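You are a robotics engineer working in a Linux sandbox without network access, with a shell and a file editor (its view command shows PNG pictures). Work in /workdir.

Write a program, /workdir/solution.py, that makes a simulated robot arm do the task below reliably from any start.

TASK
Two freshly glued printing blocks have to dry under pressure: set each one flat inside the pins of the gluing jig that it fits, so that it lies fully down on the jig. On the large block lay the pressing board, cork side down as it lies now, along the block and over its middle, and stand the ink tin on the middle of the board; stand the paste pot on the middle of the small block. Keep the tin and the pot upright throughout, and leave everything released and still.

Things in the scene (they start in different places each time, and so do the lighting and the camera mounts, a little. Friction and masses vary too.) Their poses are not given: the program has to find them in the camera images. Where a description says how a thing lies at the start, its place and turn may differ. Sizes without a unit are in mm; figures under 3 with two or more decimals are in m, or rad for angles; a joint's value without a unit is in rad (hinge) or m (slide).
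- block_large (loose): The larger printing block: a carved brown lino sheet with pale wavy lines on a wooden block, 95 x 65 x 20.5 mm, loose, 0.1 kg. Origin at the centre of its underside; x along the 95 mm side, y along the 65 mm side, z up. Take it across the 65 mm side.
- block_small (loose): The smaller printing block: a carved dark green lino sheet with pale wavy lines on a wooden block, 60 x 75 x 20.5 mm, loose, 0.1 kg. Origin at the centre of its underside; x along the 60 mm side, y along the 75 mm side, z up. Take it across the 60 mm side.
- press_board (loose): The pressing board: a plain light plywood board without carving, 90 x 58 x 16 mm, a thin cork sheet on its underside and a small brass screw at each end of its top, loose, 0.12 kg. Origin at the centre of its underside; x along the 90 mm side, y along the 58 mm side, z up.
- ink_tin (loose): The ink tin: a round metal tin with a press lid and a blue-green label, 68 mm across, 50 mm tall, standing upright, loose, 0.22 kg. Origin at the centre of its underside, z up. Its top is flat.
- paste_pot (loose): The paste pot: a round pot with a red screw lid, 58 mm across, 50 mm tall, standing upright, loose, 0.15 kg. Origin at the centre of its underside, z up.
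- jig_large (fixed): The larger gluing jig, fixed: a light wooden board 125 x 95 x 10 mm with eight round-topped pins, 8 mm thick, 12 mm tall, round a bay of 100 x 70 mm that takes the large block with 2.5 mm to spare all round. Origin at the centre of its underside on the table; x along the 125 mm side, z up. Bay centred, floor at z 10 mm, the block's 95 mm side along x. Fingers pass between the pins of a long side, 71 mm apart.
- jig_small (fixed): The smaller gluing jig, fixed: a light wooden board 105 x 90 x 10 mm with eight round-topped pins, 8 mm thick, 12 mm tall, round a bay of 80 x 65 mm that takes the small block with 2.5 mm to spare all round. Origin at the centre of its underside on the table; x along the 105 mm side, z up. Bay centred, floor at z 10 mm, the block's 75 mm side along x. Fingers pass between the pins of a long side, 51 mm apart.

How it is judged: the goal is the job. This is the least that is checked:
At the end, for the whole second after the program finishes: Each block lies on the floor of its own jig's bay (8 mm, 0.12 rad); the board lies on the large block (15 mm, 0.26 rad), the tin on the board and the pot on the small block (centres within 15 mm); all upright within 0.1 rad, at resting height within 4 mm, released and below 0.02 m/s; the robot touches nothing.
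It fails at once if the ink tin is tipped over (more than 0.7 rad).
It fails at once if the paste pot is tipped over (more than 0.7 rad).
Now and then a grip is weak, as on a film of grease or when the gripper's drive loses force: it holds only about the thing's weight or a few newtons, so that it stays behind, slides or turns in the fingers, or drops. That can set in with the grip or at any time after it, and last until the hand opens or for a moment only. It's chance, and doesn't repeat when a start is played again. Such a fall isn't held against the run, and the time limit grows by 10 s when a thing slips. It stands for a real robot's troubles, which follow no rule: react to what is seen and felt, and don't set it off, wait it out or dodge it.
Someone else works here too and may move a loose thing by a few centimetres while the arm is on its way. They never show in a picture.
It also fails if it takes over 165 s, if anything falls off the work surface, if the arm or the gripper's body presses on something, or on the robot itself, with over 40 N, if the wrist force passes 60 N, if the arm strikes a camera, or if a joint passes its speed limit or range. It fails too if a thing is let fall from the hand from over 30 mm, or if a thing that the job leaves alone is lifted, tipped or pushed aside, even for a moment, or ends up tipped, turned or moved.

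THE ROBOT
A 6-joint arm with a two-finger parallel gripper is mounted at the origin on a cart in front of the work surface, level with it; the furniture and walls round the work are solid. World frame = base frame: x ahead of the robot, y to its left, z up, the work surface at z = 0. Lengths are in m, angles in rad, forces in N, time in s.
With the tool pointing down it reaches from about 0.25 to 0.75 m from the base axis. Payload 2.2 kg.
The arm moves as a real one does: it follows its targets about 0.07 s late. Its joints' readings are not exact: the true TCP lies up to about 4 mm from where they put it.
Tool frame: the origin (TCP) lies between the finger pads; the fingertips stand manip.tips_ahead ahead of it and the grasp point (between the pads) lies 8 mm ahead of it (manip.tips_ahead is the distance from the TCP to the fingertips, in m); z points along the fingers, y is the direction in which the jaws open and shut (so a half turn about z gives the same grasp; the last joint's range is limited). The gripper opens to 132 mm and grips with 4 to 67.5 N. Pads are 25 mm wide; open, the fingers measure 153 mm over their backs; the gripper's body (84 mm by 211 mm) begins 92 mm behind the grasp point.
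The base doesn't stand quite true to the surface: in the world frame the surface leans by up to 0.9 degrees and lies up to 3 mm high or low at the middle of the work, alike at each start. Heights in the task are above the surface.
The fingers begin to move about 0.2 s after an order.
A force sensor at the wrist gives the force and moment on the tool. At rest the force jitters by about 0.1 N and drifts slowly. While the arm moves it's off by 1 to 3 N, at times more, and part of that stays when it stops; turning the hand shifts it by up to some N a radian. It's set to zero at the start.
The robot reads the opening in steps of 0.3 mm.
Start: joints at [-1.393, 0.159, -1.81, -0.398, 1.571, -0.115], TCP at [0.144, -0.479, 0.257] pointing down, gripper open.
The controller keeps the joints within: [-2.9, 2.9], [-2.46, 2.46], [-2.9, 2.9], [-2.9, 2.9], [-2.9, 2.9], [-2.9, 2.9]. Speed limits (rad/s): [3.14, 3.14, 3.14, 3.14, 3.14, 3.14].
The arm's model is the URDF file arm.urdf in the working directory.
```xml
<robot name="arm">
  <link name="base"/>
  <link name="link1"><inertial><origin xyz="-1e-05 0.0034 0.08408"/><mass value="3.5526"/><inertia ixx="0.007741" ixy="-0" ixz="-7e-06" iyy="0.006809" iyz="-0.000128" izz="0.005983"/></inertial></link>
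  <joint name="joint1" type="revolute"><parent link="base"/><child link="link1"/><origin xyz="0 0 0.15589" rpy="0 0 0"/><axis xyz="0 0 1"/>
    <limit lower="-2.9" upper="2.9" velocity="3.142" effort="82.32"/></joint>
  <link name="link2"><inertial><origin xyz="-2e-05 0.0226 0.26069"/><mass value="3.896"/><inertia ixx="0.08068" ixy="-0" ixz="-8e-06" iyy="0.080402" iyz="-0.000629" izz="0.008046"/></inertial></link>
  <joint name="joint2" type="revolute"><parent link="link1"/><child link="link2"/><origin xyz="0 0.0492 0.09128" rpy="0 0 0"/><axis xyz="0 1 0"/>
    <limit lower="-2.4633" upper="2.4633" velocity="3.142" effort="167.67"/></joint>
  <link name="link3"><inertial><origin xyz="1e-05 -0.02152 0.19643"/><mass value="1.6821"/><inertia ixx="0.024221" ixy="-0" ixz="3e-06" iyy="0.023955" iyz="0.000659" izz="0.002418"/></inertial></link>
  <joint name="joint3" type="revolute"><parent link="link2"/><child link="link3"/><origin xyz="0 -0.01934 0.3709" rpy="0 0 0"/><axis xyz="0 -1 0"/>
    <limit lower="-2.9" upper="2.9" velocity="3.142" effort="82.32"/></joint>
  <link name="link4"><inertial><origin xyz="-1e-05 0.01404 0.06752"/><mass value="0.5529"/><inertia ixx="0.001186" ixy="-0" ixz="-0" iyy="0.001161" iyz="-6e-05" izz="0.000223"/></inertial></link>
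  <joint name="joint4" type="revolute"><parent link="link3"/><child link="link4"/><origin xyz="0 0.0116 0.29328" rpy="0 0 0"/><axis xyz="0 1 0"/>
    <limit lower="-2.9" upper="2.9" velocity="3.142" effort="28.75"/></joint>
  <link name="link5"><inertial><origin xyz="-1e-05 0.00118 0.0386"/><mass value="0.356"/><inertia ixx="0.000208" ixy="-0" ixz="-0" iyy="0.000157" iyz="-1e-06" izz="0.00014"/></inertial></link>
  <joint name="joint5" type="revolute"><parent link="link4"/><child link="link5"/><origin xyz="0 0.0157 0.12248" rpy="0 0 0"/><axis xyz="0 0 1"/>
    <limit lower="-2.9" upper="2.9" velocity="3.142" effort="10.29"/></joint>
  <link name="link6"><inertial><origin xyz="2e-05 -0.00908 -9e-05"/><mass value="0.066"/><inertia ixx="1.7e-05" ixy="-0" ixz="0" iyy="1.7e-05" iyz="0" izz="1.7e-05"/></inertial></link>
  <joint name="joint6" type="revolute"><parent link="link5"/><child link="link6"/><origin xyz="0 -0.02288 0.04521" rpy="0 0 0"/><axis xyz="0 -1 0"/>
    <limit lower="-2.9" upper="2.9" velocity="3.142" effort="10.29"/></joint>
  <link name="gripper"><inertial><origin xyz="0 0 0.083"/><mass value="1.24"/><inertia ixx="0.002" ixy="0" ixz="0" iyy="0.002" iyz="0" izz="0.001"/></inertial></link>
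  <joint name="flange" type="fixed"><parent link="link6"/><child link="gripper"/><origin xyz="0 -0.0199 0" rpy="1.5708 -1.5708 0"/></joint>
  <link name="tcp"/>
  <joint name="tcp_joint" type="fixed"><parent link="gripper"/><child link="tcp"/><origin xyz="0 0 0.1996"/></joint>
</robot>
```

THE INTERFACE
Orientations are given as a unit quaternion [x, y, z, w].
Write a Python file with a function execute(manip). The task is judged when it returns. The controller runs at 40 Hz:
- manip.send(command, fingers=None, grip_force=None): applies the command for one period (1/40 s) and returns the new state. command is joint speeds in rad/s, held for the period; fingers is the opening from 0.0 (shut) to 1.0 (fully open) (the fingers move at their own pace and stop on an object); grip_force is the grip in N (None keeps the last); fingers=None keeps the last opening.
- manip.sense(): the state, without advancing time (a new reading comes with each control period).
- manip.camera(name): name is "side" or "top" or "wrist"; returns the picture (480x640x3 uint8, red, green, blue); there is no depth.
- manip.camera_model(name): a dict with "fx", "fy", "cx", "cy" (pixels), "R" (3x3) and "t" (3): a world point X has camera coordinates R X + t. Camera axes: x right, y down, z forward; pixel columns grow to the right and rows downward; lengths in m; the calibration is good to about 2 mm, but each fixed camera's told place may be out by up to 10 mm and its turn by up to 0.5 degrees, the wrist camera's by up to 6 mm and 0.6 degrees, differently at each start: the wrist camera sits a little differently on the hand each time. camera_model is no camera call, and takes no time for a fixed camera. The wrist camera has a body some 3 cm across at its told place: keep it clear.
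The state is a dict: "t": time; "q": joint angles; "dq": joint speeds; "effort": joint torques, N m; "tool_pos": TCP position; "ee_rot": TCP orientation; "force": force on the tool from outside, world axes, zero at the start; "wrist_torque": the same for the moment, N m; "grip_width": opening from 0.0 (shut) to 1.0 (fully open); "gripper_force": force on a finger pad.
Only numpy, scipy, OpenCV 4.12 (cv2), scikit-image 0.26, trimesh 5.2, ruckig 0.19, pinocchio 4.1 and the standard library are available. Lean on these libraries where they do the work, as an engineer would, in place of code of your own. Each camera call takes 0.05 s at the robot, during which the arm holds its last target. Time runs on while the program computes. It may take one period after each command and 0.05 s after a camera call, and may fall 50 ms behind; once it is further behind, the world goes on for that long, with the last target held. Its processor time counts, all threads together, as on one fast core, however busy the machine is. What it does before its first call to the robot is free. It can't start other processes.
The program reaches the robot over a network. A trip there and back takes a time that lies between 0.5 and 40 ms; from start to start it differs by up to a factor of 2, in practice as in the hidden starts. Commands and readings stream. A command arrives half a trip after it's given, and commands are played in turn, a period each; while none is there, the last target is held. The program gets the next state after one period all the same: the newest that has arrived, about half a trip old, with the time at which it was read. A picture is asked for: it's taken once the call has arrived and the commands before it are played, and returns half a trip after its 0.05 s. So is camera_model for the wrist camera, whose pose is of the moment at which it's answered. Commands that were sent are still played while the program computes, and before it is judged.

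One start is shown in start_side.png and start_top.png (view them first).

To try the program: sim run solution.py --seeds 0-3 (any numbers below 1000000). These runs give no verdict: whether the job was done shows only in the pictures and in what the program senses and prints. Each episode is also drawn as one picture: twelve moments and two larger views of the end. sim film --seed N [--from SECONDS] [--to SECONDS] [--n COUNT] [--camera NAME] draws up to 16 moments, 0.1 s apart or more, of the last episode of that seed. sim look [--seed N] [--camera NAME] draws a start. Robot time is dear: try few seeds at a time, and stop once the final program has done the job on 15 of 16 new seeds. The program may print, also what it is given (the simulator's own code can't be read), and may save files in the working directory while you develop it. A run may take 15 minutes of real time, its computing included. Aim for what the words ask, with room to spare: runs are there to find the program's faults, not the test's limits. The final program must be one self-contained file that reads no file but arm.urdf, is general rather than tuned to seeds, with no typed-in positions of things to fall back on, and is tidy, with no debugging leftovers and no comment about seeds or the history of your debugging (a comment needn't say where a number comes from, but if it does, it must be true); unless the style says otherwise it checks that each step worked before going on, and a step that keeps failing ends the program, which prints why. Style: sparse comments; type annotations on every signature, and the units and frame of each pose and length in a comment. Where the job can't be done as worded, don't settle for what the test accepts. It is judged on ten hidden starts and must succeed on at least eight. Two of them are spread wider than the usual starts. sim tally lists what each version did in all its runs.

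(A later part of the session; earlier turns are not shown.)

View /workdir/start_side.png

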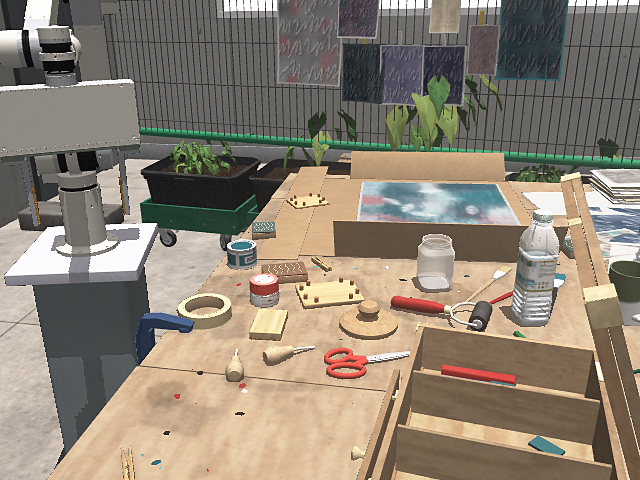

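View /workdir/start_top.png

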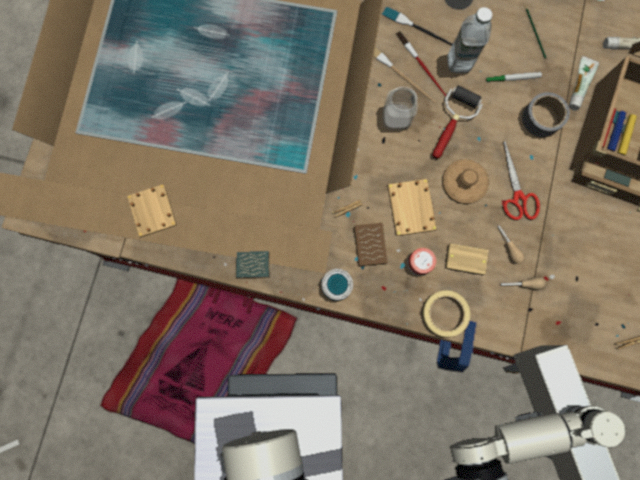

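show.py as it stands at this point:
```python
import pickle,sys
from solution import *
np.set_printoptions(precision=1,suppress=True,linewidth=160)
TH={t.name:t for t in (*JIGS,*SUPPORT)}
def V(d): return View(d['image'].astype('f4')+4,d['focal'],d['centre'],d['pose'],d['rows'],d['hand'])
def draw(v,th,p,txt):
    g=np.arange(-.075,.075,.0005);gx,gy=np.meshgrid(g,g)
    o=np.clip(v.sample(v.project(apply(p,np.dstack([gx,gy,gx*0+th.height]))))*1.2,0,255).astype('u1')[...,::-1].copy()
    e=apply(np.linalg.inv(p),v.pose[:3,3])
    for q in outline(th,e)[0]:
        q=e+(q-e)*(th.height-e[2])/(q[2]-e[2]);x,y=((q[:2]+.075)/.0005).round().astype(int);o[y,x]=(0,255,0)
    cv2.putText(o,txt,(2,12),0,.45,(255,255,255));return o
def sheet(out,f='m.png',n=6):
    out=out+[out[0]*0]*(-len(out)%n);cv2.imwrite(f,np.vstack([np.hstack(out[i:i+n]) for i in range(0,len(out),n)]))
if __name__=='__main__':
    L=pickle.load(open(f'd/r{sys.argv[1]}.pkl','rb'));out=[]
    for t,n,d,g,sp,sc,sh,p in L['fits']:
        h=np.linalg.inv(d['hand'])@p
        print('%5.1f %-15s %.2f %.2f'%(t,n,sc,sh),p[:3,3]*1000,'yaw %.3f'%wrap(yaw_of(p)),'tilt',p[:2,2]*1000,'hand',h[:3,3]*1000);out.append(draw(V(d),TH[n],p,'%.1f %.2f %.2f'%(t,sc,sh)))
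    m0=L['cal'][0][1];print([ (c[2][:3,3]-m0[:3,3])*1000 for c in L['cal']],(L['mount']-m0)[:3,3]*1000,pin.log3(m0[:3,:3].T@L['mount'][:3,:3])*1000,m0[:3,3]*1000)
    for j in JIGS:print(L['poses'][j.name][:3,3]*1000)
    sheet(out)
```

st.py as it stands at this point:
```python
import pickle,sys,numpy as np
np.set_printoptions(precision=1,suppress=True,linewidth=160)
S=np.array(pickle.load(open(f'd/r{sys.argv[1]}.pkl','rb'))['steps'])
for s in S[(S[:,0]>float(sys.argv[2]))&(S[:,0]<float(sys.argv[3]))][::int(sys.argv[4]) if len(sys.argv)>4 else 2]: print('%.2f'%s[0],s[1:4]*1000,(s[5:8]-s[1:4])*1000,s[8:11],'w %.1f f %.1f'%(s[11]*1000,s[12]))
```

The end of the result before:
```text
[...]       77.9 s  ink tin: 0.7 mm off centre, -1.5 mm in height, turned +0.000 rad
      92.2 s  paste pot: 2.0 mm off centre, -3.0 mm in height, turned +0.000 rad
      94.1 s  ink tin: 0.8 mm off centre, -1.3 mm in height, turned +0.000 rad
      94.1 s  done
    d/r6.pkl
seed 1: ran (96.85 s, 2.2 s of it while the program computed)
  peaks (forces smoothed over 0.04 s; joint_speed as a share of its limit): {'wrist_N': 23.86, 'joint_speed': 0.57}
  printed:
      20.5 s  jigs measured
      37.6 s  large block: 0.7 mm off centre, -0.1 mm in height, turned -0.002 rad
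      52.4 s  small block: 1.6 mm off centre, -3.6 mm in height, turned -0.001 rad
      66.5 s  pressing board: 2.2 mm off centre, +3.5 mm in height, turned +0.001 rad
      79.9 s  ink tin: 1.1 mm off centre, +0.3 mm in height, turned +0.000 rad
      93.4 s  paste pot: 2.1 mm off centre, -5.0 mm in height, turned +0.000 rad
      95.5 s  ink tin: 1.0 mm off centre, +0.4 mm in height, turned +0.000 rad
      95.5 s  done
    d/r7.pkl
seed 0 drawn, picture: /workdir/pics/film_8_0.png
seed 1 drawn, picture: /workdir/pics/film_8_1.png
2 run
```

```bash
cd /workdir; python show.py 7; mv m.png m2.png; python show.py 6
```

View /workdir/m.png

View /workdir/pics/film_8_0.png

```text
  2.5 small jig       1.62 0.95 [ 646.4 -303.7   -1.5] yaw -0.059 tilt [-0.7  0.6] hand [ 45.  -52.7 203.9]
  4.1 small jig       1.57 0.95 [ 644.4 -309.     0.6] yaw -0.058 tilt [-0.5  0.4] hand [ 34.8   1.1 108.3]
  6.3 small jig       1.67 0.95 [ 647.4 -304.5    0.1] yaw -0.058 tilt [-0.7  1.1] hand [ 39.8  -5.2 101.8]
  8.4 small jig       1.65 0.96 [ 652.6 -307.2   -0.4] yaw -0.058 tilt [-0.5  1.4] hand [ 40.7  -4.8 112.6]
 11.1 large jig       1.51 0.84 [571.  254.2  -5.8] yaw 0.318 tilt [-1.7  0.9] hand [ 35.2 -46.8 207.8]
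 12.7 large jig       1.54 0.78 [572.4 248.7  -4.6] yaw 0.319 tilt [-0.2  1.3] hand [ 34.9  -2.6 111.6]
 14.9 large jig       1.55 0.77 [571.5 254.   -4.8] yaw 0.317 tilt [-2.8  0.9] hand [ 40.5  -5.1 100.9]
 17.0 large jig       1.59 0.92 [576.8 256.2  -3.9] yaw 0.319 tilt [-1.8  2.4] hand [ 40.9  -5.4 110.4]
 23.5 large block     1.07 0.99 [ 525.6 -343.3   -1.4] yaw 1.463 tilt [ 0.1 -0.1] hand [ 36.7  -2.  140.1]
 25.3 large block     1.05 0.90 [ 525.4 -342.5   -1.4] yaw 1.465 tilt [ 0.1 -0.4] hand [18.4  1.  55.3]
 28.0 large block     1.05 0.93 [ 526.7 -342.2   -0.8] yaw 1.453 tilt [ -1.1 -10.5] hand [-0.7 -0.7 27.5]
 28.7 large block     1.05 0.93 [ 526.1 -341.7    6.6] yaw 1.452 tilt [ 0.4 -8.2] hand [-0.7 -0.7 27.4]
 32.4 large block     1.05 0.97 [574.4 253.7  67.6] yaw 0.280 tilt [0.5 1.5] hand [-0.6 -0.7 27.2]
 37.6 large block     0.96 0.93 [575.9 252.    7.7] yaw 0.293 tilt [-1.3 -0.6] hand [ 38.7  -0.7 126.9]
 37.6 large block     0.96 0.69 [566.5 249.2   7.2] yaw 0.294 tilt [-2.3 -1.3] hand [ 28.9  -0.7 127.4]
 39.4 small block     1.66 1.00 [416.7 -88.6  -2.5] yaw 0.429 tilt [-0.   0.1] hand [ 40.6  -0.3 138.5]
 41.1 small block     1.66 1.00 [416.3 -87.6  -2.2] yaw 0.429 tilt [0.1 0.1] hand [ 9.  -1.6 53.7]
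 43.6 small block     1.66 0.99 [416.7 -86.7  -1.6] yaw 0.423 tilt [1.4 0.7] hand [-0.  -0.8 25.9]
 44.3 small block     1.66 1.00 [415.6 -86.8   6.5] yaw 0.422 tilt [3.6 1.1] hand [-0.1 -0.8 25.9]
 46.9 small block     1.66 1.00 [ 649.3 -309.2   69.7] yaw -0.091 tilt [0.1 1.1] hand [-0.  -0.8 26.1]
 52.4 small block     1.58 0.98 [ 649.8 -309.3    8.5] yaw -0.083 tilt [0.6 0.6] hand [ 39.5   1.1 130.7]
 53.8 pressing board  1.63 1.00 [ 377.1 -284.8    3.2] yaw -0.893 tilt [ 0. -0.] hand [ 37.4  -2.6 134.5]
 55.4 pressing board  1.49 1.00 [ 377.7 -284.9    3.9] yaw -0.893 tilt [ 0.1 -0.1] hand [16.6 -0.3 44.6]
 57.9 pressing board  1.49 0.98 [ 378.3 -285.1    4.1] yaw -0.895 tilt [ 3.5 -4.5] hand [-0.1 -0.4 21.8]
 58.5 pressing board  1.49 0.99 [ 377.6 -284.4   11.9] yaw -0.895 tilt [ 4.2 -5. ] hand [-0.  -0.4 21.7]
 62.2 pressing board  1.49 0.91 [575.9 251.8  70.5] yaw 0.291 tilt [7.8 2.4] hand [-0.1 -0.4 21.7]
 66.5 pressing board  1.17 0.86 [588.6 255.7  30.9] yaw 0.293 tilt [-0.9 -1.4] hand [ 51.3  -0.8 104. ]
 66.5 pressing board  1.17 0.97 [578.  252.4  31.8] yaw 0.294 tilt [-0.3 -0.7] hand [ 40.2  -0.7 103. ]
 66.5 pressing board  1.17 0.49 [592.3 243.9  29. ] yaw 0.289 tilt [0.2 0.5] hand [ 51.4  11.6 105.9]
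 67.8 ink tin         1.70 1.00 [454.6  92.6  -0.8] yaw 0.000 tilt [ 0. -0.] hand [ 40.   -1.6 135.6]
 69.7 ink tin         1.63 0.97 [454.3  94.   -0.9] yaw -0.000 tilt [0. 0.] hand [ 5.3 -1.8 81.2]
 73.0 ink tin         1.63 0.79 [454.6  94.8  -1.5] yaw 0.463 tilt [1.8 0.7] hand [ 0.1 -0.7 34.5]
 73.0 ink tin         1.63 0.81 [454.5  94.8  -2.1] yaw 0.463 tilt [ 0.2 -0.1] hand [ 0.  -0.7 35.1]
 73.6 ink tin         1.63 0.79 [453.1  94.6   6.1] yaw 0.463 tilt [3.8 0.9] hand [ 0.1 -0.7 34.5]
 73.6 ink tin         1.63 0.81 [453.   94.7   5.5] yaw 0.463 tilt [2.3 0.1] hand [ 0.  -0.7 35.1]
 75.8 ink tin         1.63 0.81 [579.6 252.6  64.4] yaw 0.410 tilt [-2.7 -1.7] hand [ 0.1 -0.7 34.6]
 79.9 ink tin         1.61 1.00 [578.8 251.7  44.6] yaw 0.000 tilt [1.7 0.2] hand [ 38.9   2.  109.9]
 81.7 paste pot       1.69 0.88 [ 512.3 -203.5   -0.8] yaw -0.000 tilt [-0.  0.] hand [ 40.   -1.6 138. ]
 83.6 paste pot       1.71 0.75 [ 511.6 -201.4   -1.9] yaw 0.000 tilt [0. 0.] hand [-1.7 -1.2 84.4]
 86.8 paste pot       1.71 0.68 [ 512.7 -200.5   -2.4] yaw -0.640 tilt [-0.6  0.5] hand [-0.2 -1.1 37.8]
 86.8 paste pot       1.71 0.67 [ 512.7 -200.4   -3.2] yaw -0.640 tilt [-1.9  1.4] hand [-0.3 -1.2 38.7]
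 86.8 paste pot       1.71 0.67 [ 512.6 -199.8   -5.5] yaw -0.640 tilt [-3.6  2.5] hand [-0.6 -1.6 40.9]
 86.8 paste pot       1.71 0.34 [ 511.9 -201.1  -16.8] yaw -0.640 tilt [-0.7  0.6] hand [-0.5 -0.1 52.3]
 86.8 paste pot       1.71 0.43 [ 513.  -201.5  -24.3] yaw -0.640 tilt [ 0.6 -0.3] hand [ 0.6 -0.5 59.8]
 86.8 paste pot       1.71 0.38 [ 512.8 -200.8  -29.3] yaw -0.640 tilt [-1.6  1.2] hand [ 0.  -0.9 64.8]
 87.4 paste pot       1.71 0.68 [ 511.5 -199.9    4.9] yaw -0.640 tilt [ 1.5 -0.6] hand [-0.2 -1.1 37.7]
 87.4 paste pot       1.71 0.67 [ 511.5 -199.8    3.9] yaw -0.640 tilt [-0.2  0.5] hand [-0.3 -1.2 38.7]
 87.4 paste pot       1.71 0.68 [ 511.4 -199.2    1.7] yaw -0.640 tilt [-1.6  1.4] hand [-0.7 -1.6 41. ]
 87.4 paste pot       1.71 0.31 [ 510.6 -201.1   -9.4] yaw -0.640 tilt [ 2.  -1.1] hand [-0.2  0.4 52. ]
 87.4 paste pot       1.71 0.48 [ 512.1 -200.8  -16.1] yaw -0.640 tilt [ 3.8 -2.4] hand [ 0.8 -0.7 58.7]
 87.4 paste pot       1.71 0.40 [ 511.3 -200.3  -21.9] yaw -0.640 tilt [0.  0.6] hand [-0.  -0.7 64.5]
 89.5 paste pot       1.71 0.69 [ 651.7 -308.8   50.2] yaw -0.445 tilt [-3.7  2.5] hand [-0.2 -1.1 37.8]
 89.5 paste pot       1.71 0.75 [ 651.7 -308.7   49.3] yaw -0.445 tilt [-5.6  3.3] hand [-0.3 -1.1 38.8]
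 89.5 paste pot       1.71 0.73 [ 651.5 -308.5   48.2] yaw -0.445 tilt [-6.7  3.7] hand [-0.5 -1.2 39.9]
 89.5 paste pot       1.71 0.26 [ 651.1 -310.    35. ] yaw -0.445 tilt [-2.8  2. ] hand [-0.3  0.3 53.1]
 89.5 paste pot       1.71 0.32 [ 651.4 -309.9   28.1] yaw -0.445 tilt [-2.5  1.8] hand [-0.1  0.  59.9]
 89.5 paste pot       1.71 0.39 [ 651.7 -309.3   23.3] yaw -0.445 tilt [-5.   3.1] hand [-0.1 -0.6 64.7]
 93.4 paste pot       1.53 0.82 [ 650.3 -311.4   27.6] yaw -0.000 tilt [-0.2  0.1] hand [ 39.4   4.2 119.6]
 95.5 ink tin         1.64 1.00 [578.7 253.1  44.7] yaw 0.000 tilt [ 1.6 -0. ] hand [ 40.3  -1.8 108.6]
[array([2.1, 3.7, 0.6]), array([2.8, 4.1, 1.2])] [ 2.8  4.1 -1.9] [-2.1 -4.9 23.2] [  66.3   11.6 -179.6]
[575.2 252.2  -2.2]
[ 648.4 -308.8    2.1]
  2.7 large jig       1.64 0.90 [ 613.5 -225.     0.1] yaw -0.335 tilt [-0.9 -0.2] hand [ 26.4 -58.9 201.7]
  4.3 large jig       1.40 0.79 [ 617.7 -229.2   -0.3] yaw -0.332 tilt [ 1.3 -1.6] hand [ 38.7   4.6 111.5]
  6.3 large jig       1.60 0.94 [ 614.4 -226.     0.8] yaw -0.332 tilt [-0.1 -0.5] hand [ 34.7  -1.7 100.1]
  8.5 large jig       1.54 0.96 [ 617.5 -222.2    1.5] yaw -0.331 tilt [0.1 1.7] hand [ 35.5  -2.5 110.5]
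 11.0 small jig       1.48 0.90 [588.9 271.6  -3.4] yaw 0.164 tilt [0.3 0.1] hand [ 25.7 -60.5 204.7]
 12.6 small jig       1.62 0.91 [594.8 271.5  -3. ] yaw 0.165 tilt [-0.5 -0.5] hand [ 38.9   4.4 110.7]
 14.7 small jig       1.62 0.80 [590.4 271.4  -3.9] yaw 0.163 tilt [-2.9 -1.6] hand [ 34.6  -1.7 102.7]
 16.8 small jig       1.58 0.66 [590.4 276.9  -4.7] yaw 0.160 tilt [-1.9 -0.9] hand [ 35.1  -3.  112.1]
 23.1 large block     1.14 1.00 [ 457. -216.   -1.] yaw -0.470 tilt [0.2 0. ] hand [ 43.8  -2.3 139. ]
 24.8 large block     0.95 0.98 [ 456.2 -214.8   -2.1] yaw -0.470 tilt [ 0.1 -0. ] hand [17.3 -1.1 55. ]
 24.8 large block     0.95 0.87 [ 441.4 -207.2   -2.1] yaw -0.470 tilt [ 0.1 -0. ] hand [ 0.6 -1.  54.9]
 24.8 large block     0.95 0.64 [ 471.3 -222.4   -2.2] yaw -0.470 tilt [ 0.1 -0. ] hand [34.2 -1.1 55.1]
 27.4 large block     0.95 0.85 [ 455.6 -213.6   -1.3] yaw -0.475 tilt [-1.1  0.7] hand [-1.7 -0.6 26.9]
 28.1 large block     0.95 0.88 [ 454.9 -213.2    6.3] yaw -0.475 tilt [ 0.8 -0.5] hand [-1.6 -0.6 26.9]
 29.9 large block     0.95 0.99 [ 619.2 -226.3   44.3] yaw -0.364 tilt [-0.4  0.4] hand [-0.4 -0.6 27. ]
 35.2 large block     0.91 0.99 [ 619.1 -227.5    8.4] yaw -0.357 tilt [ 4.  -0.3] hand [ 39.7   3.  130. ]
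 35.2 large block     0.91 0.80 [ 629.7 -231.3    5.8] yaw -0.358 tilt [ 0.8 -0.8] hand [ 50.9   2.9 132.7]
 35.2 large block     0.91 0.66 [ 634.8 -233.3    6.7] yaw -0.356 tilt [ 1.1 -0.3] hand [ 56.4   3.  131.8]
 36.4 small block     1.72 0.99 [ 526.9 -380.3   -2.3] yaw -0.526 tilt [0.  0.1] hand [ 40.4  -3.4 142.8]
 38.0 small block     1.66 0.98 [ 527.1 -379.3   -2.7] yaw -0.527 tilt [ 0.1 -0. ] hand [ 8.4 -1.2 57.2]
 40.6 small block     1.66 1.00 [ 528.1 -379.    -1.4] yaw -0.530 tilt [ 4.  -2.2] hand [ 0.  -0.6 28.5]
 41.2 small block     1.66 1.00 [ 527.4 -378.4    5.7] yaw -0.530 tilt [ 5.2 -3.3] hand [ 0.  -0.6 28.6]
 45.1 small block     1.66 1.00 [593.4 274.1  47.2] yaw 0.132 tilt [ 3.4 -0.2] hand [-0.  -0.6 28.5]
 50.4 small block     1.72 1.00 [593.8 275.1   5.1] yaw 0.138 tilt [2.4 1.5] hand [ 39.   -1.4 129.6]
 52.9 pressing board  1.20 0.83 [ 455.4 -448.9    5.6] yaw -0.399 tilt [ 0. -0.] hand [ 41.4  -0.9 134. ]
 54.6 pressing board  1.18 0.94 [ 457.2 -448.     6. ] yaw -0.397 tilt [ 0. -0.] hand [17.6 -1.9 44.4]
 57.1 pressing board  1.18 0.96 [ 458.2 -447.9    5.6] yaw -0.402 tilt [-2.2  0.9] hand [ 0.1 -0.2 21.9]
 57.7 pressing board  1.18 0.97 [ 457.7 -447.3   12.8] yaw -0.402 tilt [-2.   0.1] hand [ 0.1 -0.2 22. ]
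 60.1 pressing board  1.18 0.97 [ 619.5 -227.4   53.4] yaw -0.363 tilt [-0.5 -0.4] hand [-0.1 -0.3 22. ]
 64.2 pressing board  1.02 0.76 [ 630.  -232.7   37.3] yaw -0.360 tilt [ 1.3 -0.6] hand [ 50.1   2.3 101.5]
 64.2 pressing board  1.02 0.83 [ 619.7 -228.8   36.9] yaw -0.360 tilt [-0.1 -0.2] hand [ 39.1   2.2 101.8]
 64.2 pressing board  1.02 0.75 [ 613.  -226.3   37.2] yaw -0.360 tilt [ 0.6 -0.1] hand [ 31.9   2.2 101.4]
 65.7 ink tin         1.80 1.00 [467.2 -56.5  -0.3] yaw 0.000 tilt [ 0. -0.] hand [ 42.4   1.5 136.3]
 67.5 ink tin         1.64 0.95 [467.6 -56.3  -0.4] yaw -0.000 tilt [ 0.1 -0. ] hand [ 5.3 -0.3 81.8]
 70.8 ink tin         1.64 0.84 [468.3 -56.   -0.6] yaw -0.120 tilt [ 2.9 -0.3] hand [ 0.1 -0.5 35. ]
 71.4 ink tin         1.64 0.82 [466.9 -55.6   6.8] yaw -0.120 tilt [ 4.4 -0.8] hand [ 0.1 -0.5 35. ]
 73.7 ink tin         1.64 0.87 [ 621.6 -228.    67.7] yaw -0.352 tilt [ 2.  -0.5] hand [ 0.1 -0.5 35. ]
 77.9 ink tin         1.74 0.98 [ 619.6 -229.5   46.5] yaw 0.000 tilt [ 1.3 -0.7] hand [ 38.7   0.6 115.5]
 79.4 paste pot       1.60 0.86 [435.4  35.7  -2.2] yaw 0.000 tilt [-0. -0.] hand [ 40.3  -0.3 136.8]
 81.7 paste pot       1.57 0.70 [434.7  36.9  -2.4] yaw 0.000 tilt [0. 0.] hand [-1.2  0.8 83.4]
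 84.8 paste pot       1.57 0.71 [435.7  37.4  -3.1] yaw -0.965 tilt [-1.1  1.6] hand [-0.1 -0.6 36.6]
 84.8 paste pot       1.57 0.72 [435.6  37.6  -4.1] yaw -0.965 tilt [-1.8  2.4] hand [-0.3 -0.7 37.6]
 84.8 paste pot       1.57 0.70 [435.6  37.7  -5.6] yaw -0.965 tilt [-3.3  4.8] hand [-0.5 -0.7 39.2]
 84.8 paste pot       1.57 0.35 [435.1  37.1 -19.5] yaw -0.965 tilt [ 0.5 -0.6] hand [-0.2  0.1 53. ]
 84.8 paste pot       1.57 0.42 [436.1  36.4 -25.3] yaw -0.965 tilt [-0.6  1. ] hand [ 0.9 -0.4 58.9]
 84.8 paste pot       1.57 0.39 [435.6  37.2 -29.3] yaw -0.965 tilt [-0.5  0.9] hand [ 0.  -0.4 62.9]
 85.5 paste pot       1.57 0.70 [434.2  37.5   4.6] yaw -0.965 tilt [0.6 1.4] hand [-0.1 -0.6 36.7]
 85.5 paste pot       1.57 0.71 [434.2  37.7   3.7] yaw -0.965 tilt [0.1 2.2] hand [-0.3 -0.7 37.6]
 85.5 paste pot       1.57 0.66 [434.1  37.8   2.1] yaw -0.965 tilt [-1.6  4.7] hand [-0.4 -0.7 39.2]
 85.5 paste pot       1.57 0.41 [435.1  36.1 -13.3] yaw -0.965 tilt [ 2.7 -1.5] hand [ 1.5 -0.5 54.7]
 85.5 paste pot       1.57 0.40 [434.3  36.6 -17.5] yaw -0.965 tilt [ 2.8 -1.5] hand [ 0.7 -0.1 58.8]
 85.5 paste pot       1.57 0.37 [434.3  37.2 -21.1] yaw -0.965 tilt [1.1 0.9] hand [ 0.2 -0.5 62.5]
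 87.8 paste pot       1.57 0.70 [594.4 276.7  45.9] yaw 0.435 tilt [-6.  -1.1] hand [-0.1 -0.6 36.7]
 87.8 paste pot       1.57 0.70 [594.2 276.7  44.9] yaw 0.435 tilt [-6.6 -1.5] hand [-0.3 -0.7 37.7]
 87.8 paste pot       1.57 0.70 [594.  276.5  42.6] yaw 0.435 tilt [-9.8 -2.9] hand [-0.6 -0.6 40. ]
 87.8 paste pot       1.57 0.35 [594.5 275.8  31.9] yaw 0.434 tilt [-3.5  0.1] hand [-0.5  0.3 50.7]
 87.8 paste pot       1.57 0.34 [595.1 276.2  22.7] yaw 0.434 tilt [-1.4  1.1] hand [ 0.2  0.1 59.9]
 87.8 paste pot       1.57 0.39 [594.6 276.3  19.2] yaw 0.434 tilt [-3.7 -0. ] hand [-0.3 -0.2 63.4]
 92.2 paste pot       1.63 0.81 [595.9 274.9  25.2] yaw 0.000 tilt [0.3 0.1] hand [ 39.9   1.  112.8]
 94.1 ink tin         1.72 0.99 [ 620.  -229.5   46.7] yaw 0.000 tilt [ 1.2 -0.8] hand [ 40.1  -0.9 114.1]
[array([ 2.8, -2.4,  0.4]), array([ 4.1, -2.4,  0.7])] [ 4.1 -2.4 -0.9] [-3.6  0.8 27.4] [  66.3   11.6 -179.6]
[ 618.2 -225.7    1.5]
[592.8 274.3  -2.3]
```

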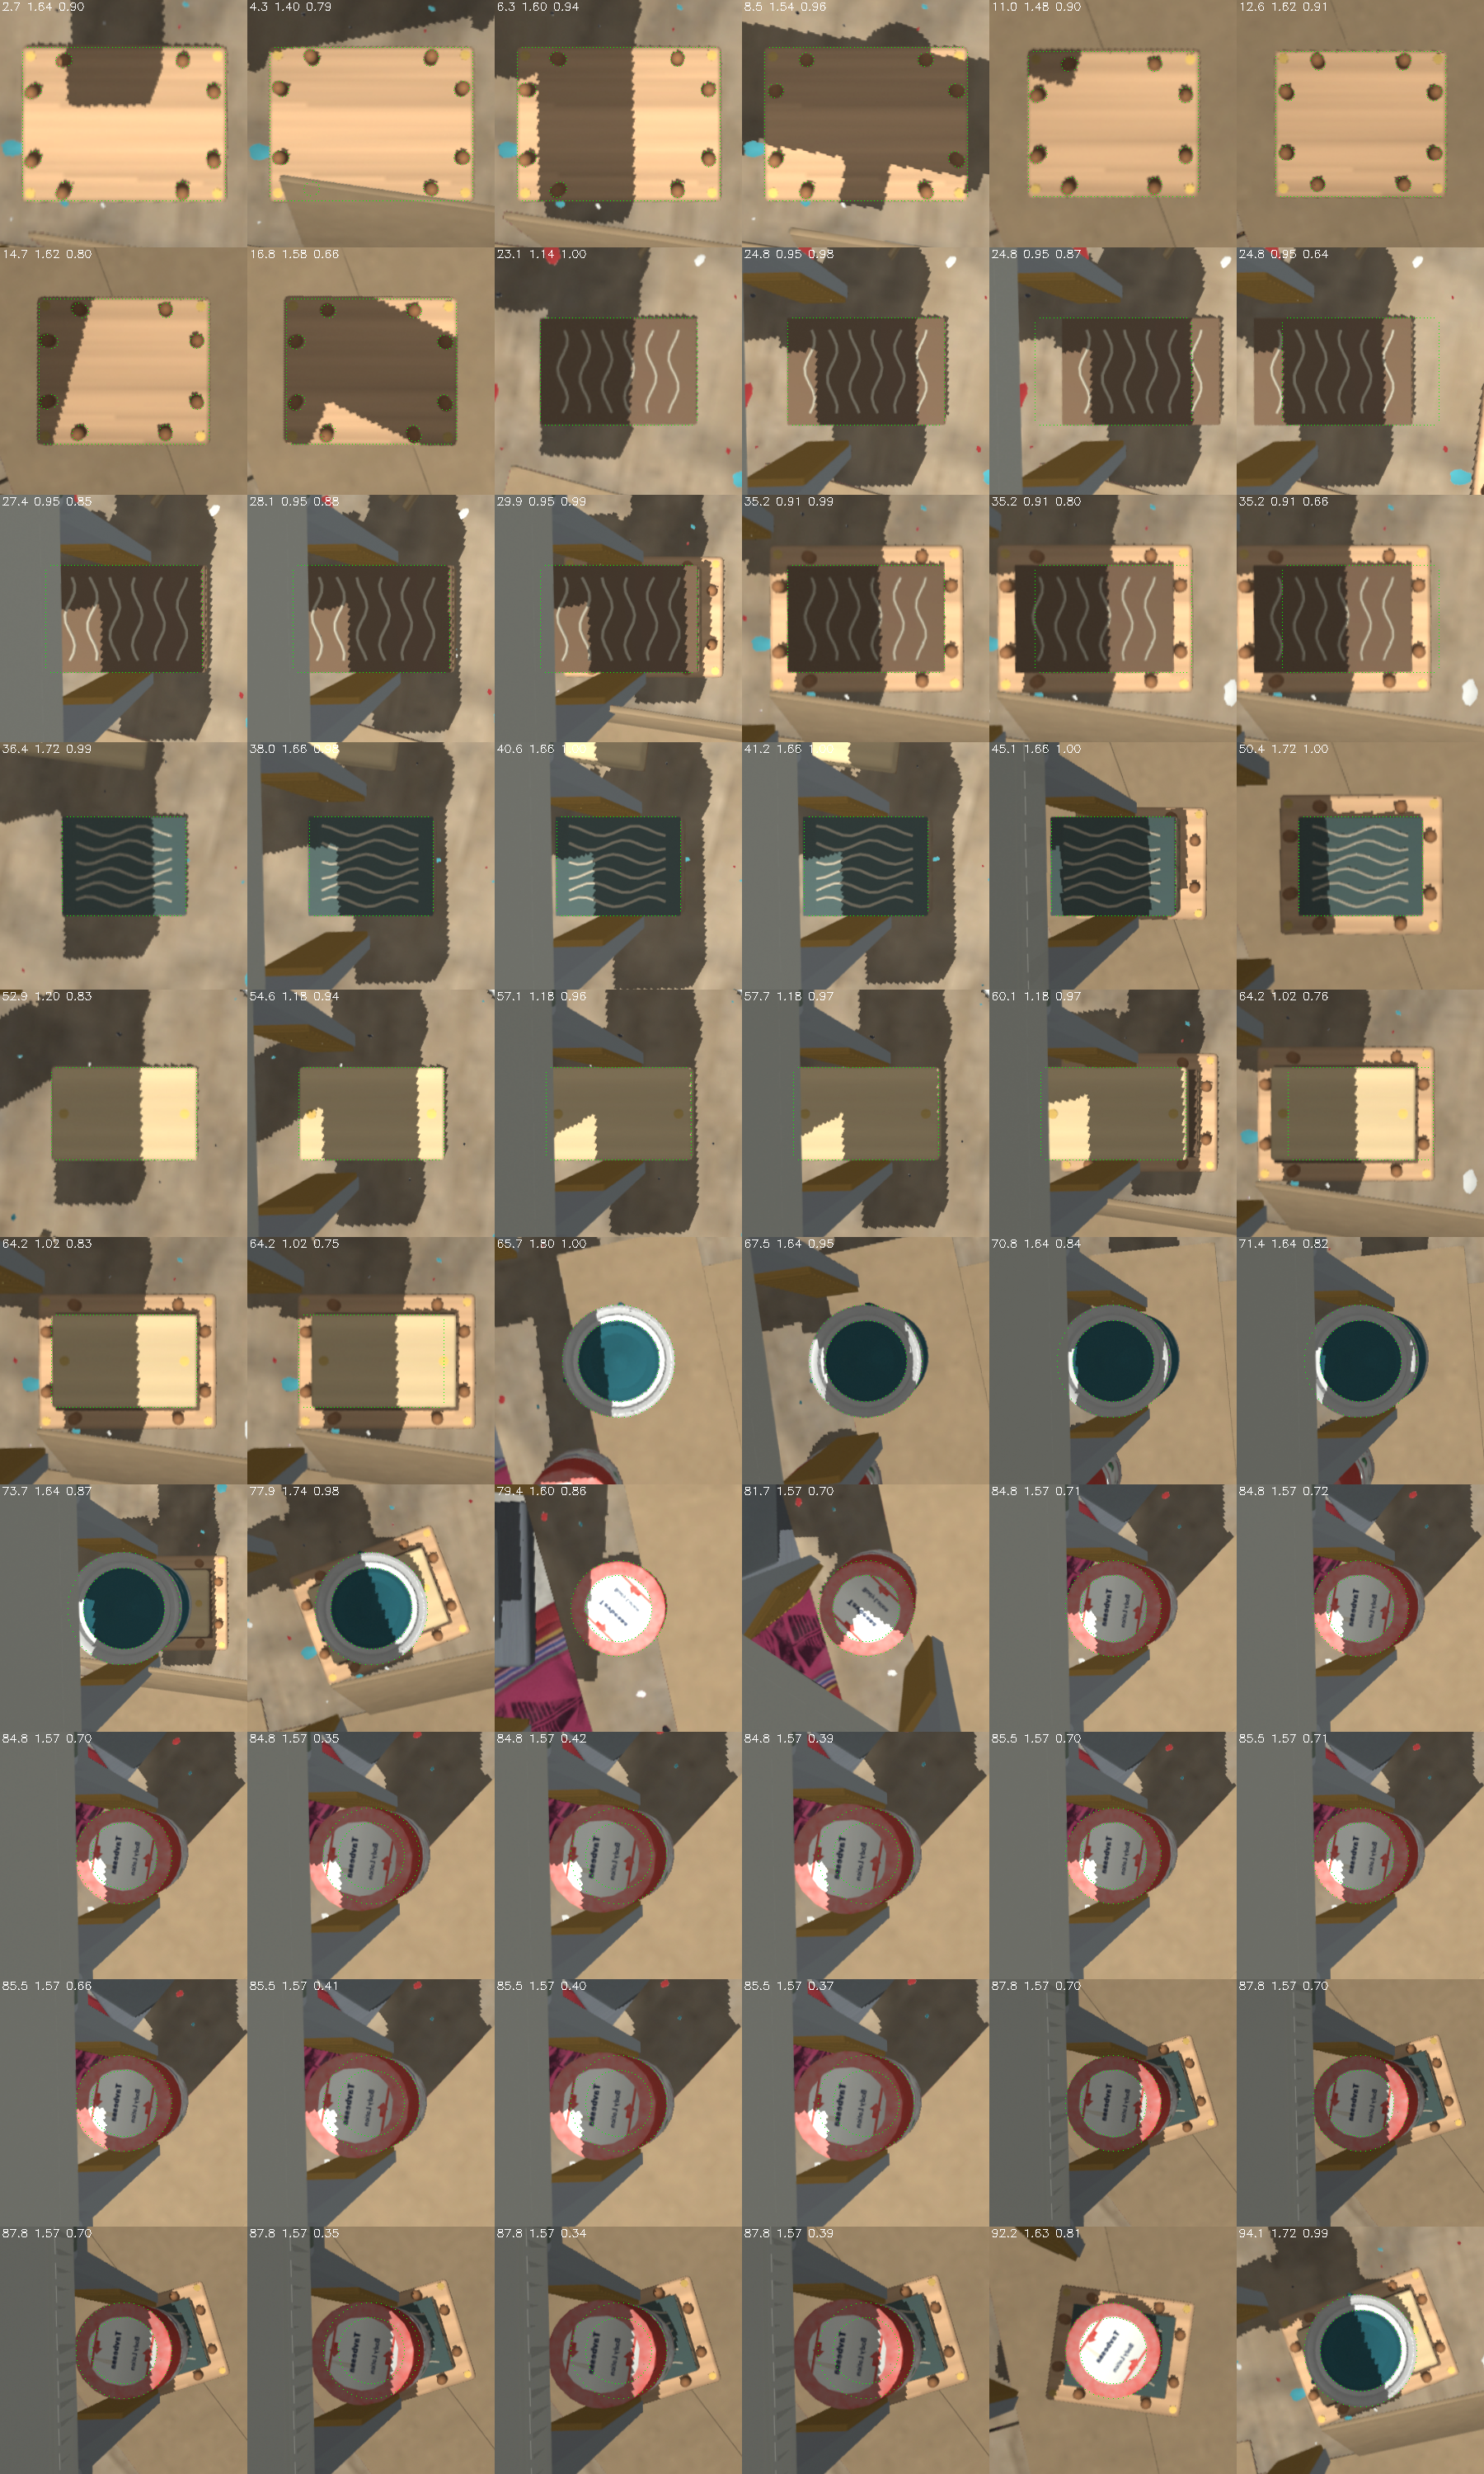

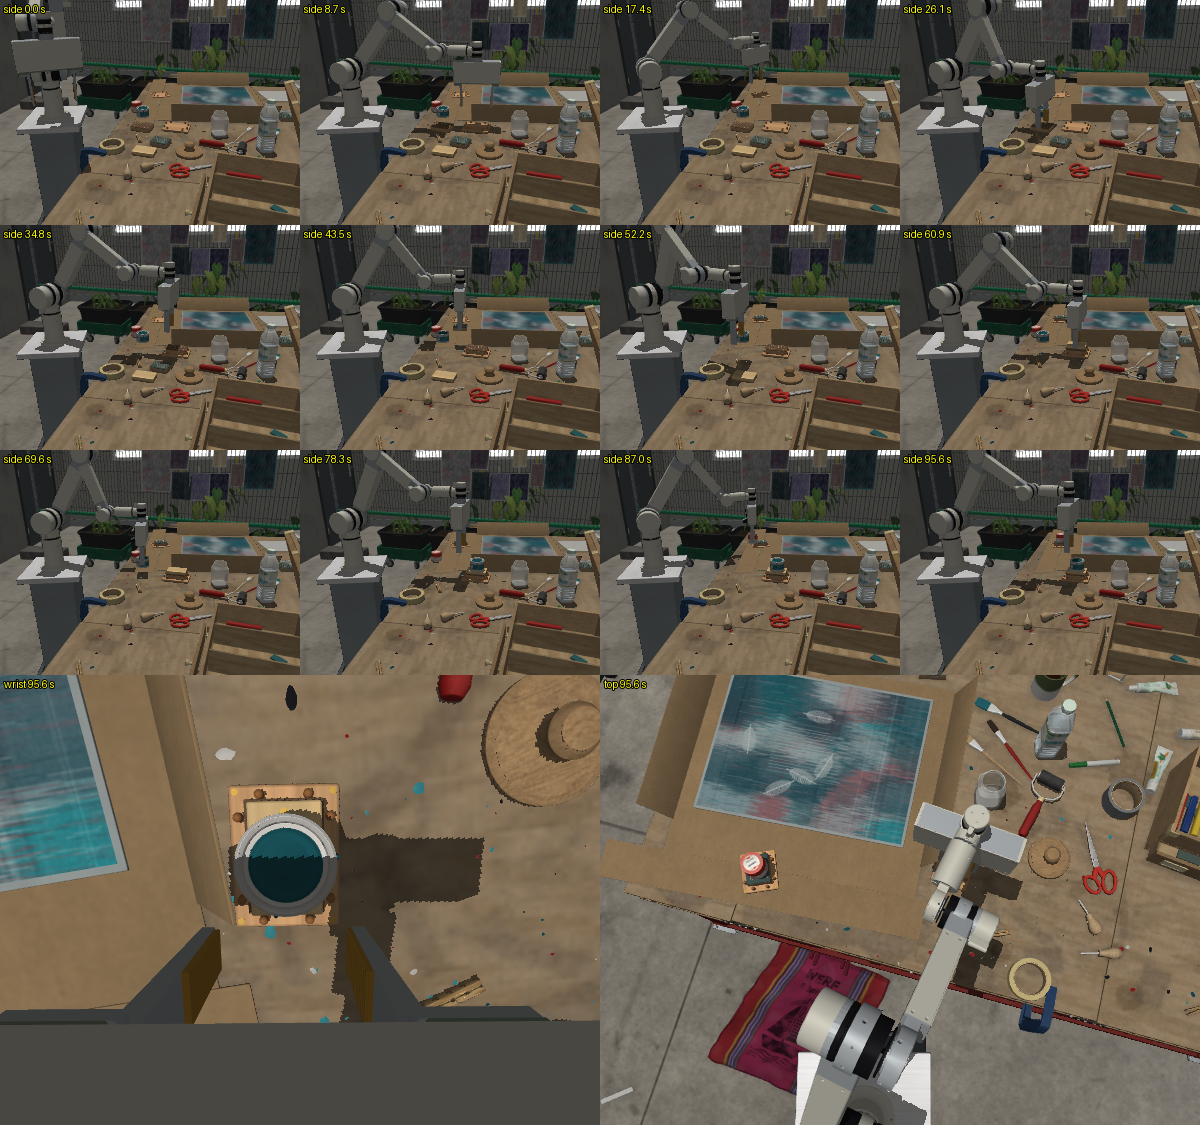

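```bash
cd /workdir; python st.py 6 45.1 49.4 4; echo; python st.py 7 46.9 51.3 4; cat > t5.py <<'E'
from show import *
np.set_printoptions(precision=2,suppress=True)
for r in sys.argv[1:]:
  L=pickle.load(open(f'd/r{r}.pkl','rb'));last=None
  for t,n,d,g,sp,sc,sh,p in L['fits']:
    th=TH[n]
    if not th.round or t==last:continue
    last=t;v=V(d);e=find_edges(v,th,p,3);m=-e.misfit(v,p)*np.linalg.norm(v.pose[2,3]-p[2,3]-.05)/409*1e3;o=np.hypot(*e.points[:,:2].T)>.027
    print(r,n,'%.1f'%t,np.percentile(m[o],[20,50,80]),np.percentile(m[~o],[20,50,80]))
E
python t5.py 6 7
```

```text
45.12 [593.  274.3  74.4] [ 0.7 -0.7  1.3] [-1.1 -0.8 -1.1] w 59.8 f 29.9
45.23 [593.4 274.3  74.4] [ 0.7 -0.6  1.2] [-0.8 -1.  -1.1] w 59.8 f 29.9
45.33 [593.4 274.3  73.1] [ 0.9 -0.2  2.3] [-1.1 -0.3 -0.9] w 59.8 f 29.9
45.42 [593.4 274.3  66.8] [0.2 0.1 6.2] [-1.8 -0.8 -1.1] w 59.8 f 29.9
45.52 [593.4 274.3  58.4] [2.2 1.  8.9] [-0.9 -0.6 -0.6] w 59.8 f 29.9
45.62 [593.4 274.3  54.4] [2.1 1.  4.3] [-0.8 -0.7 -1.7] w 59.8 f 29.9
45.73 [593.4 274.3  54.1] [ 0.6  0.4 -0.1] [-1.4 -0.3 -1.6] w 59.8 f 29.9
45.83 [593.4 274.3  54.1] [0.8 0.5 0.1] [-1.  -0.3 -0.5] w 59.8 f 29.9
45.92 [593.4 274.3  54.1] [0.8 0.5 0.1] [-1.2 -0.1 -0.6] w 59.8 f 29.9
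46.02 [593.  274.1  54.1] [ 0.7  0.6 -0.3] [-1.3 -0.3 -1. ] w 59.8 f 29.9
46.12 [592.6 273.8  54.1] [ 0.2  0.6 -1.3] [-1.5 -0.6 -0.8] w 59.8 f 29.9
46.23 [592.6 273.8  54.1] [-0.5  0.3 -1.9] [-1.4 -0.6 -1. ] w 59.8 f 29.9
46.33 [592.6 273.8  54.1] [-0.5  0.3 -1.9] [-1.1 -0.6 -0.9] w 59.8 f 29.9
46.42 [592.6 273.8  53.4] [-0.3  0.4 -0.4] [-1.4 -0.1 -1.8] w 59.8 f 29.9
46.52 [592.6 273.8  52. ] [0.5 0.6 1.7] [-1.  -0.3 -1.4] w 59.8 f 29.9
46.62 [592.6 273.8  50.6] [1.2 0.9 3.6] [-0.8 -1.  -1.1] w 59.8 f 29.9
46.73 [592.6 273.8  49.2] [1.5 1.  5.1] [-1.2 -0.2 -1.2] w 59.8 f 29.9
46.83 [592.6 273.8  47.8] [1.7 1.1 5.9] [-1.  -0.6 -0.6] w 59.8 f 29.9
46.92 [592.6 273.8  46.4] [1.3 0.9 4.6] [-1.2  0.2 -0.6] w 59.8 f 29.9
47.02 [592.6 273.8  45. ] [0.8 0.8 3.2] [-1.2 -0.5 -1.2] w 59.8 f 29.9
47.12 [592.6 273.8  43.6] [0.6 0.7 2.5] [-1.5  0.1 -0.8] w 59.8 f 29.9
47.23 [592.6 273.8  42.2] [0.6 0.7 2.2] [-1.  -0.4 -1.3] w 59.8 f 29.9
47.33 [592.6 273.8  40.8] [0.5 0.7 2. ] [-1.2 -0.1 -0.9] w 59.8 f 29.9
47.42 [592.6 273.8  39.4] [0.5 0.6 1.9] [-1.  -0.5 -0.8] w 59.8 f 29.9
47.52 [592.6 273.8  38. ] [0.5 0.6 1.9] [-1.  -0.4 -1.6] w 59.8 f 29.9
47.62 [592.6 273.8  36.6] [0.5 0.6 1.8] [-1.2 -0.5 -1.3] w 59.8 f 29.9
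47.73 [592.6 273.8  35.2] [0.5 0.6 1.9] [-1.3 -0.4 -0.9] w 59.8 f 29.9
47.83 [592.6 273.8  33.8] [0.5 0.6 1.8] [-0.8 -0.3 -0.9] w 59.8 f 29.9
47.92 [592.6 273.8  32.7] [0.8 0.8 2. ] [-2.3 -0.8  5.6] w 59.8 f 29.9
48.02 [592.6 273.8  32.7] [1.2 0.9 2. ] [-2.4 -0.9  5.8] w 59.8 f 29.9
48.12 [592.6 273.8  32.7] [1.2 0.9 2. ] [-2.5 -1.   6. ] w 59.8 f 29.9
48.23 [592.6 273.8  33.3] [1.2 0.9 1.4] [-2.6 -1.2  5.8] w 59.8 f 29.9
48.33 [592.6 273.8  33.4] [1.2 0.9 1.3] [-2.7 -1.1  5.9] w 59.8 f 29.9
48.42 [592.6 273.8  33.4] [1.2 0.9 1.3] [-2.8 -0.8  5.9] w 59.8 f 29.9
48.52 [592.6 273.8  33.4] [1.  0.8 1. ] [-1.6 -0.5 -1.5] w 64.1 f 0.0
48.62 [592.6 273.8  33.4] [1.1 0.9 1.2] [-0.8 -0.4  0.7] w 70.3 f 0.0
48.73 [592.6 273.8  33.4] [1.  0.8 1.1] [-0.9 -0.2 -0.1] w 70.8 f 0.0
48.83 [592.6 273.8  34.7] [ 1.1  0.9 -0.2] [-1.  -0.2  0.1] w 71.1 f 0.0
48.92 [592.6 273.8  43.4] [-0.6  0.2 -9.8] [-0.8 -0.8 -1.7] w 71.1 f 0.0
49.02 [592.6 273.8  61.4] [ -3.5  -0.8 -20.6] [ 0.4 -0.9 -1.1] w 71.1 f 0.0
49.12 [592.6 273.8  85.7] [ -5.   -1.3 -25.7] [-0.8  0.2 -0.9] w 71.1 f 0.0
49.23 [592.6 273.8 109.2] [ -3.8  -0.9 -23. ] [-2.4  1.2 -0.2] w 71.1 f 0.0
49.33 [592.6 273.8 125.3] [ -2.6  -0.5 -15.2] [-0.9  1.1  2.4] w 71.1 f 0.0

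46.92 [ 648.4 -308.8   93.3] [ 0.7 -1.2  2.5] [ 0.2  0.9 -0.5] w 59.8 f 29.9
47.02 [ 649.  -308.8   93.3] [ 0.1 -1.1  2.3] [0.1 0.8 0.1] w 59.8 f 29.9
47.12 [ 649.  -308.8   92.7] [-0.4 -0.8  1.2] [ 0.2  1.  -1.1] w 59.8 f 29.9
47.23 [ 649.  -308.8   87.7] [-0.7 -0.7  4.8] [-0.   0.7  0.4] w 59.8 f 29.9
47.33 [ 649.  -308.8   77.3] [ 1.  -1.6 10.8] [-0.1  0.7  1. ] w 59.8 f 29.9
47.42 [ 649.  -308.8   65.7] [ 1.6 -2.  11.5] [1.1 0.2 0.1] w 59.8 f 29.9
47.52 [ 649.  -308.8   58.3] [ 0.  -1.1  5. ] [ 0.9  1.1 -1.9] w 59.8 f 29.9
47.62 [ 649.  -308.8   56.2] [-0.6 -0.7 -0.1] [ 0.2  0.7 -1.7] w 59.8 f 29.9
47.73 [ 649.  -308.8   56.2] [-0.1 -1.  -0.5] [ 0.6  0.8 -0.1] w 59.8 f 29.9
47.83 [ 649.  -308.8   56.2] [-0.1 -1.  -0.4] [ 0.5  0.7 -0.8] w 59.8 f 29.9
47.92 [ 649.  -308.7   56.2] [-0.1 -1.  -0.4] [ 0.6  0.9 -0.5] w 59.8 f 29.9
48.02 [ 649.1 -307.8   56.2] [-0.2 -2.  -0.4] [ 0.8  0.9 -0.4] w 59.8 f 29.9
48.12 [ 649.1 -307.7   56.2] [-0.6 -1.8 -1. ] [ 0.4  0.3 -0.7] w 59.8 f 29.9
48.23 [ 649.1 -307.7   56.2] [-0.4 -1.1 -1.1] [ 0.8  0.8 -0.9] w 59.8 f 29.9
48.33 [ 649.1 -307.7   56. ] [-0.2 -0.5 -1. ] [ 0.7  0.7 -0.5] w 59.8 f 29.9
48.42 [ 649.1 -307.7   54.7] [ 0.2 -0.3  0.5] [ 0.2  0.8 -0.9] w 59.8 f 29.9
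48.52 [ 649.1 -307.7   53.3] [ 0.7 -0.5  2.2] [ 0.9  0.5 -0.8] w 59.8 f 29.9
48.62 [ 649.1 -307.7   51.9] [ 0.9 -0.5  3.5] [ 0.1  0.9 -0.9] w 59.8 f 29.9
48.73 [ 649.1 -307.7   50.5] [ 1.3 -0.7  5.2] [ 0.3  0.9 -0.9] w 59.8 f 29.9
48.83 [ 649.1 -307.7   49.1] [ 1.6 -0.9  6.1] [ 0.4  0.8 -0.3] w 59.8 f 29.9
48.92 [ 649.1 -307.7   47.7] [ 1.2 -0.7  4.6] [ 0.4  1.1 -0.7] w 59.8 f 29.9
49.02 [ 649.1 -307.7   46.3] [ 0.8 -0.4  3.2] [ 0.8  0.1 -0.5] w 59.8 f 29.9
49.12 [ 649.1 -307.7   44.9] [ 0.7 -0.4  2.6] [ 0.7  0.4 -0.7] w 59.8 f 29.9
49.23 [ 649.1 -307.7   43.5] [ 0.6 -0.4  2.3] [ 0.6  1.1 -0.8] w 59.8 f 29.9
49.33 [ 649.1 -307.7   42.1] [ 0.6 -0.3  2.1] [ 0.5  0.6 -1. ] w 59.8 f 29.9
49.42 [ 649.1 -307.7   40.7] [ 0.6 -0.3  2. ] [ 0.6  0.3 -0.9] w 59.8 f 29.9
49.52 [ 649.1 -307.7   39.3] [ 0.6 -0.3  2. ] [ 0.5  0.4 -0.8] w 59.8 f 29.9
49.62 [ 649.1 -307.7   37.9] [ 0.6 -0.3  2. ] [-0.1  0.7 -0.5] w 59.8 f 29.9
49.73 [ 649.1 -307.7   36.5] [ 0.6 -0.3  1.9] [ 0.4  0.2 -0.7] w 59.8 f 29.9
49.83 [ 649.1 -307.7   35.1] [ 0.6 -0.3  1.9] [ 0.6  0.3 -0.4] w 59.8 f 29.9
49.92 [ 649.1 -307.7   33.7] [ 0.6 -0.3  2. ] [ 0.1  0.6 -0.4] w 59.8 f 29.9
50.02 [ 649.1 -307.7   33.2] [ 1.1 -0.6  1.9] [-0.5  1.4  4. ] w 59.8 f 29.9
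50.12 [ 649.1 -307.7   33.2] [ 1.2 -0.6  1.9] [-0.6  1.2  4.2] w 59.8 f 29.9
50.23 [ 649.1 -307.7   33.2] [ 1.2 -0.6  1.9] [-0.7  1.1  4.2] w 59.8 f 29.9
50.33 [ 649.1 -307.7   33.7] [ 1.2 -0.6  1.5] [-0.7  1.1  4.2] w 59.8 f 29.9
50.42 [ 649.1 -307.7   33.7] [ 1.2 -0.6  1.5] [-0.7  1.1  4.3] w 59.8 f 29.9
50.52 [ 649.1 -307.7   33.7] [ 1.2 -0.6  1.5] [-0.7  1.2  4.4] w 59.8 f 29.9
50.62 [ 649.1 -307.7   33.7] [ 0.9 -0.5  0.9] [0.5 0.8 0.3] w 68.7 f 0.0
50.73 [ 649.1 -307.7   33.7] [ 0.7 -0.4  0.6] [0.  0.4 0.7] w 70.8 f 0.0
50.83 [ 649.1 -307.7   33.8] [ 0.7 -0.4  0.4] [0.3 0.4 0.4] w 71.1 f 0.0
50.92 [ 649.1 -307.7   38.1] [ 0.2 -0.1 -4.3] [0.9 0.7 0.8] w 71.1 f 0.0
51.02 [ 649.1 -307.7   51.5] [ -2.4   1.4 -17.4] [ 0.1  0.8 -1.4] w 71.1 f 0.0
51.12 [ 649.1 -307.7   73.5] [ -4.5   2.6 -26.1] [ 0.2  1.  -1.9] w 71.1 f 0.0
51.23 [ 649.1 -307.7   98.3] [ -4.    2.3 -26.6] [ 0.5  1.3 -1.2] w 71.1 f 0.0
6 ink tin 65.7 [-0.16 -0.    0.16] [-0.16 -0.    0.16]
6 ink tin 67.5 [-0.26 -0.    0.39] [-0.13 -0.    0.13]
6 ink tin 70.8 [-0.49  0.1   0.36] [-0.04 -0.    0.  ]
6 ink tin 71.4 [-0.42  0.1   0.57] [-0.   -0.    0.04]
6 ink tin 73.7 [0.   0.2  0.57] [-0.1 -0.   0. ]
6 ink tin 77.9 [-0.15 -0.    0.15] [-0.15 -0.15  0.15]
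6 paste pot 79.4 [-0.49 -0.33  0.  ] [-0.16  0.33  0.65]
6 paste pot 81.7 [-0.5  -0.13  0.13] [-0.    0.26  0.65]
6 paste pot 84.8 [-0.25 -0.1   0.  ] [0.18 0.41 0.51]
6 paste pot 85.5 [-0.31 -0.2   0.  ] [0.18 0.41 0.51]
6 paste pot 87.8 [-0.31 -0.1   0.  ] [0.2  0.41 0.51]
6 paste pot 92.2 [-0.45 -0.22  0.  ] [0.15 0.45 0.6 ]
6 ink tin 94.1 [-0.15 -0.    0.15] [-0.15 -0.15  0.15]
7 ink tin 67.8 [-0.16 -0.    0.16] [-0.16 -0.    0.16]
7 ink tin 69.7 [-0.26  0.    0.39] [-0.13 -0.    0.26]
7 ink tin 73.0 [-0.57 -0.3   0.06] [-0.   0.1  0.1]
7 ink tin 73.6 [-0.51 -0.2   0.06] [-0.   0.1  0.1]
7 ink tin 75.8 [-0.51 -0.31  0.06] [-0.   0.1  0.2]
7 ink tin 79.9 [-0.15 -0.    0.15] [-0.15 -0.    0.15]
7 paste pot 81.7 [-0.66 -0.33 -0.13] [-0.16  0.16  0.66]
7 paste pot 83.6 [-0.53 -0.26 -0.13] [0.13 0.4  0.53]
7 paste pot 86.8 [-0.21 -0.1   0.  ] [0.21 0.52 0.62]
7 paste pot 87.4 [-0.31 -0.1   0.  ] [0.21 0.41 0.62]
7 paste pot 89.5 [-0.21 -0.1   0.  ] [0.21 0.52 0.62]
7 paste pot 93.4 [-0.31 -0.15  0.  ] [0.12 0.31 0.65]
7 ink tin 95.5 [-0.15 -0.    0.15] [-0.15 -0.    0.15]
```

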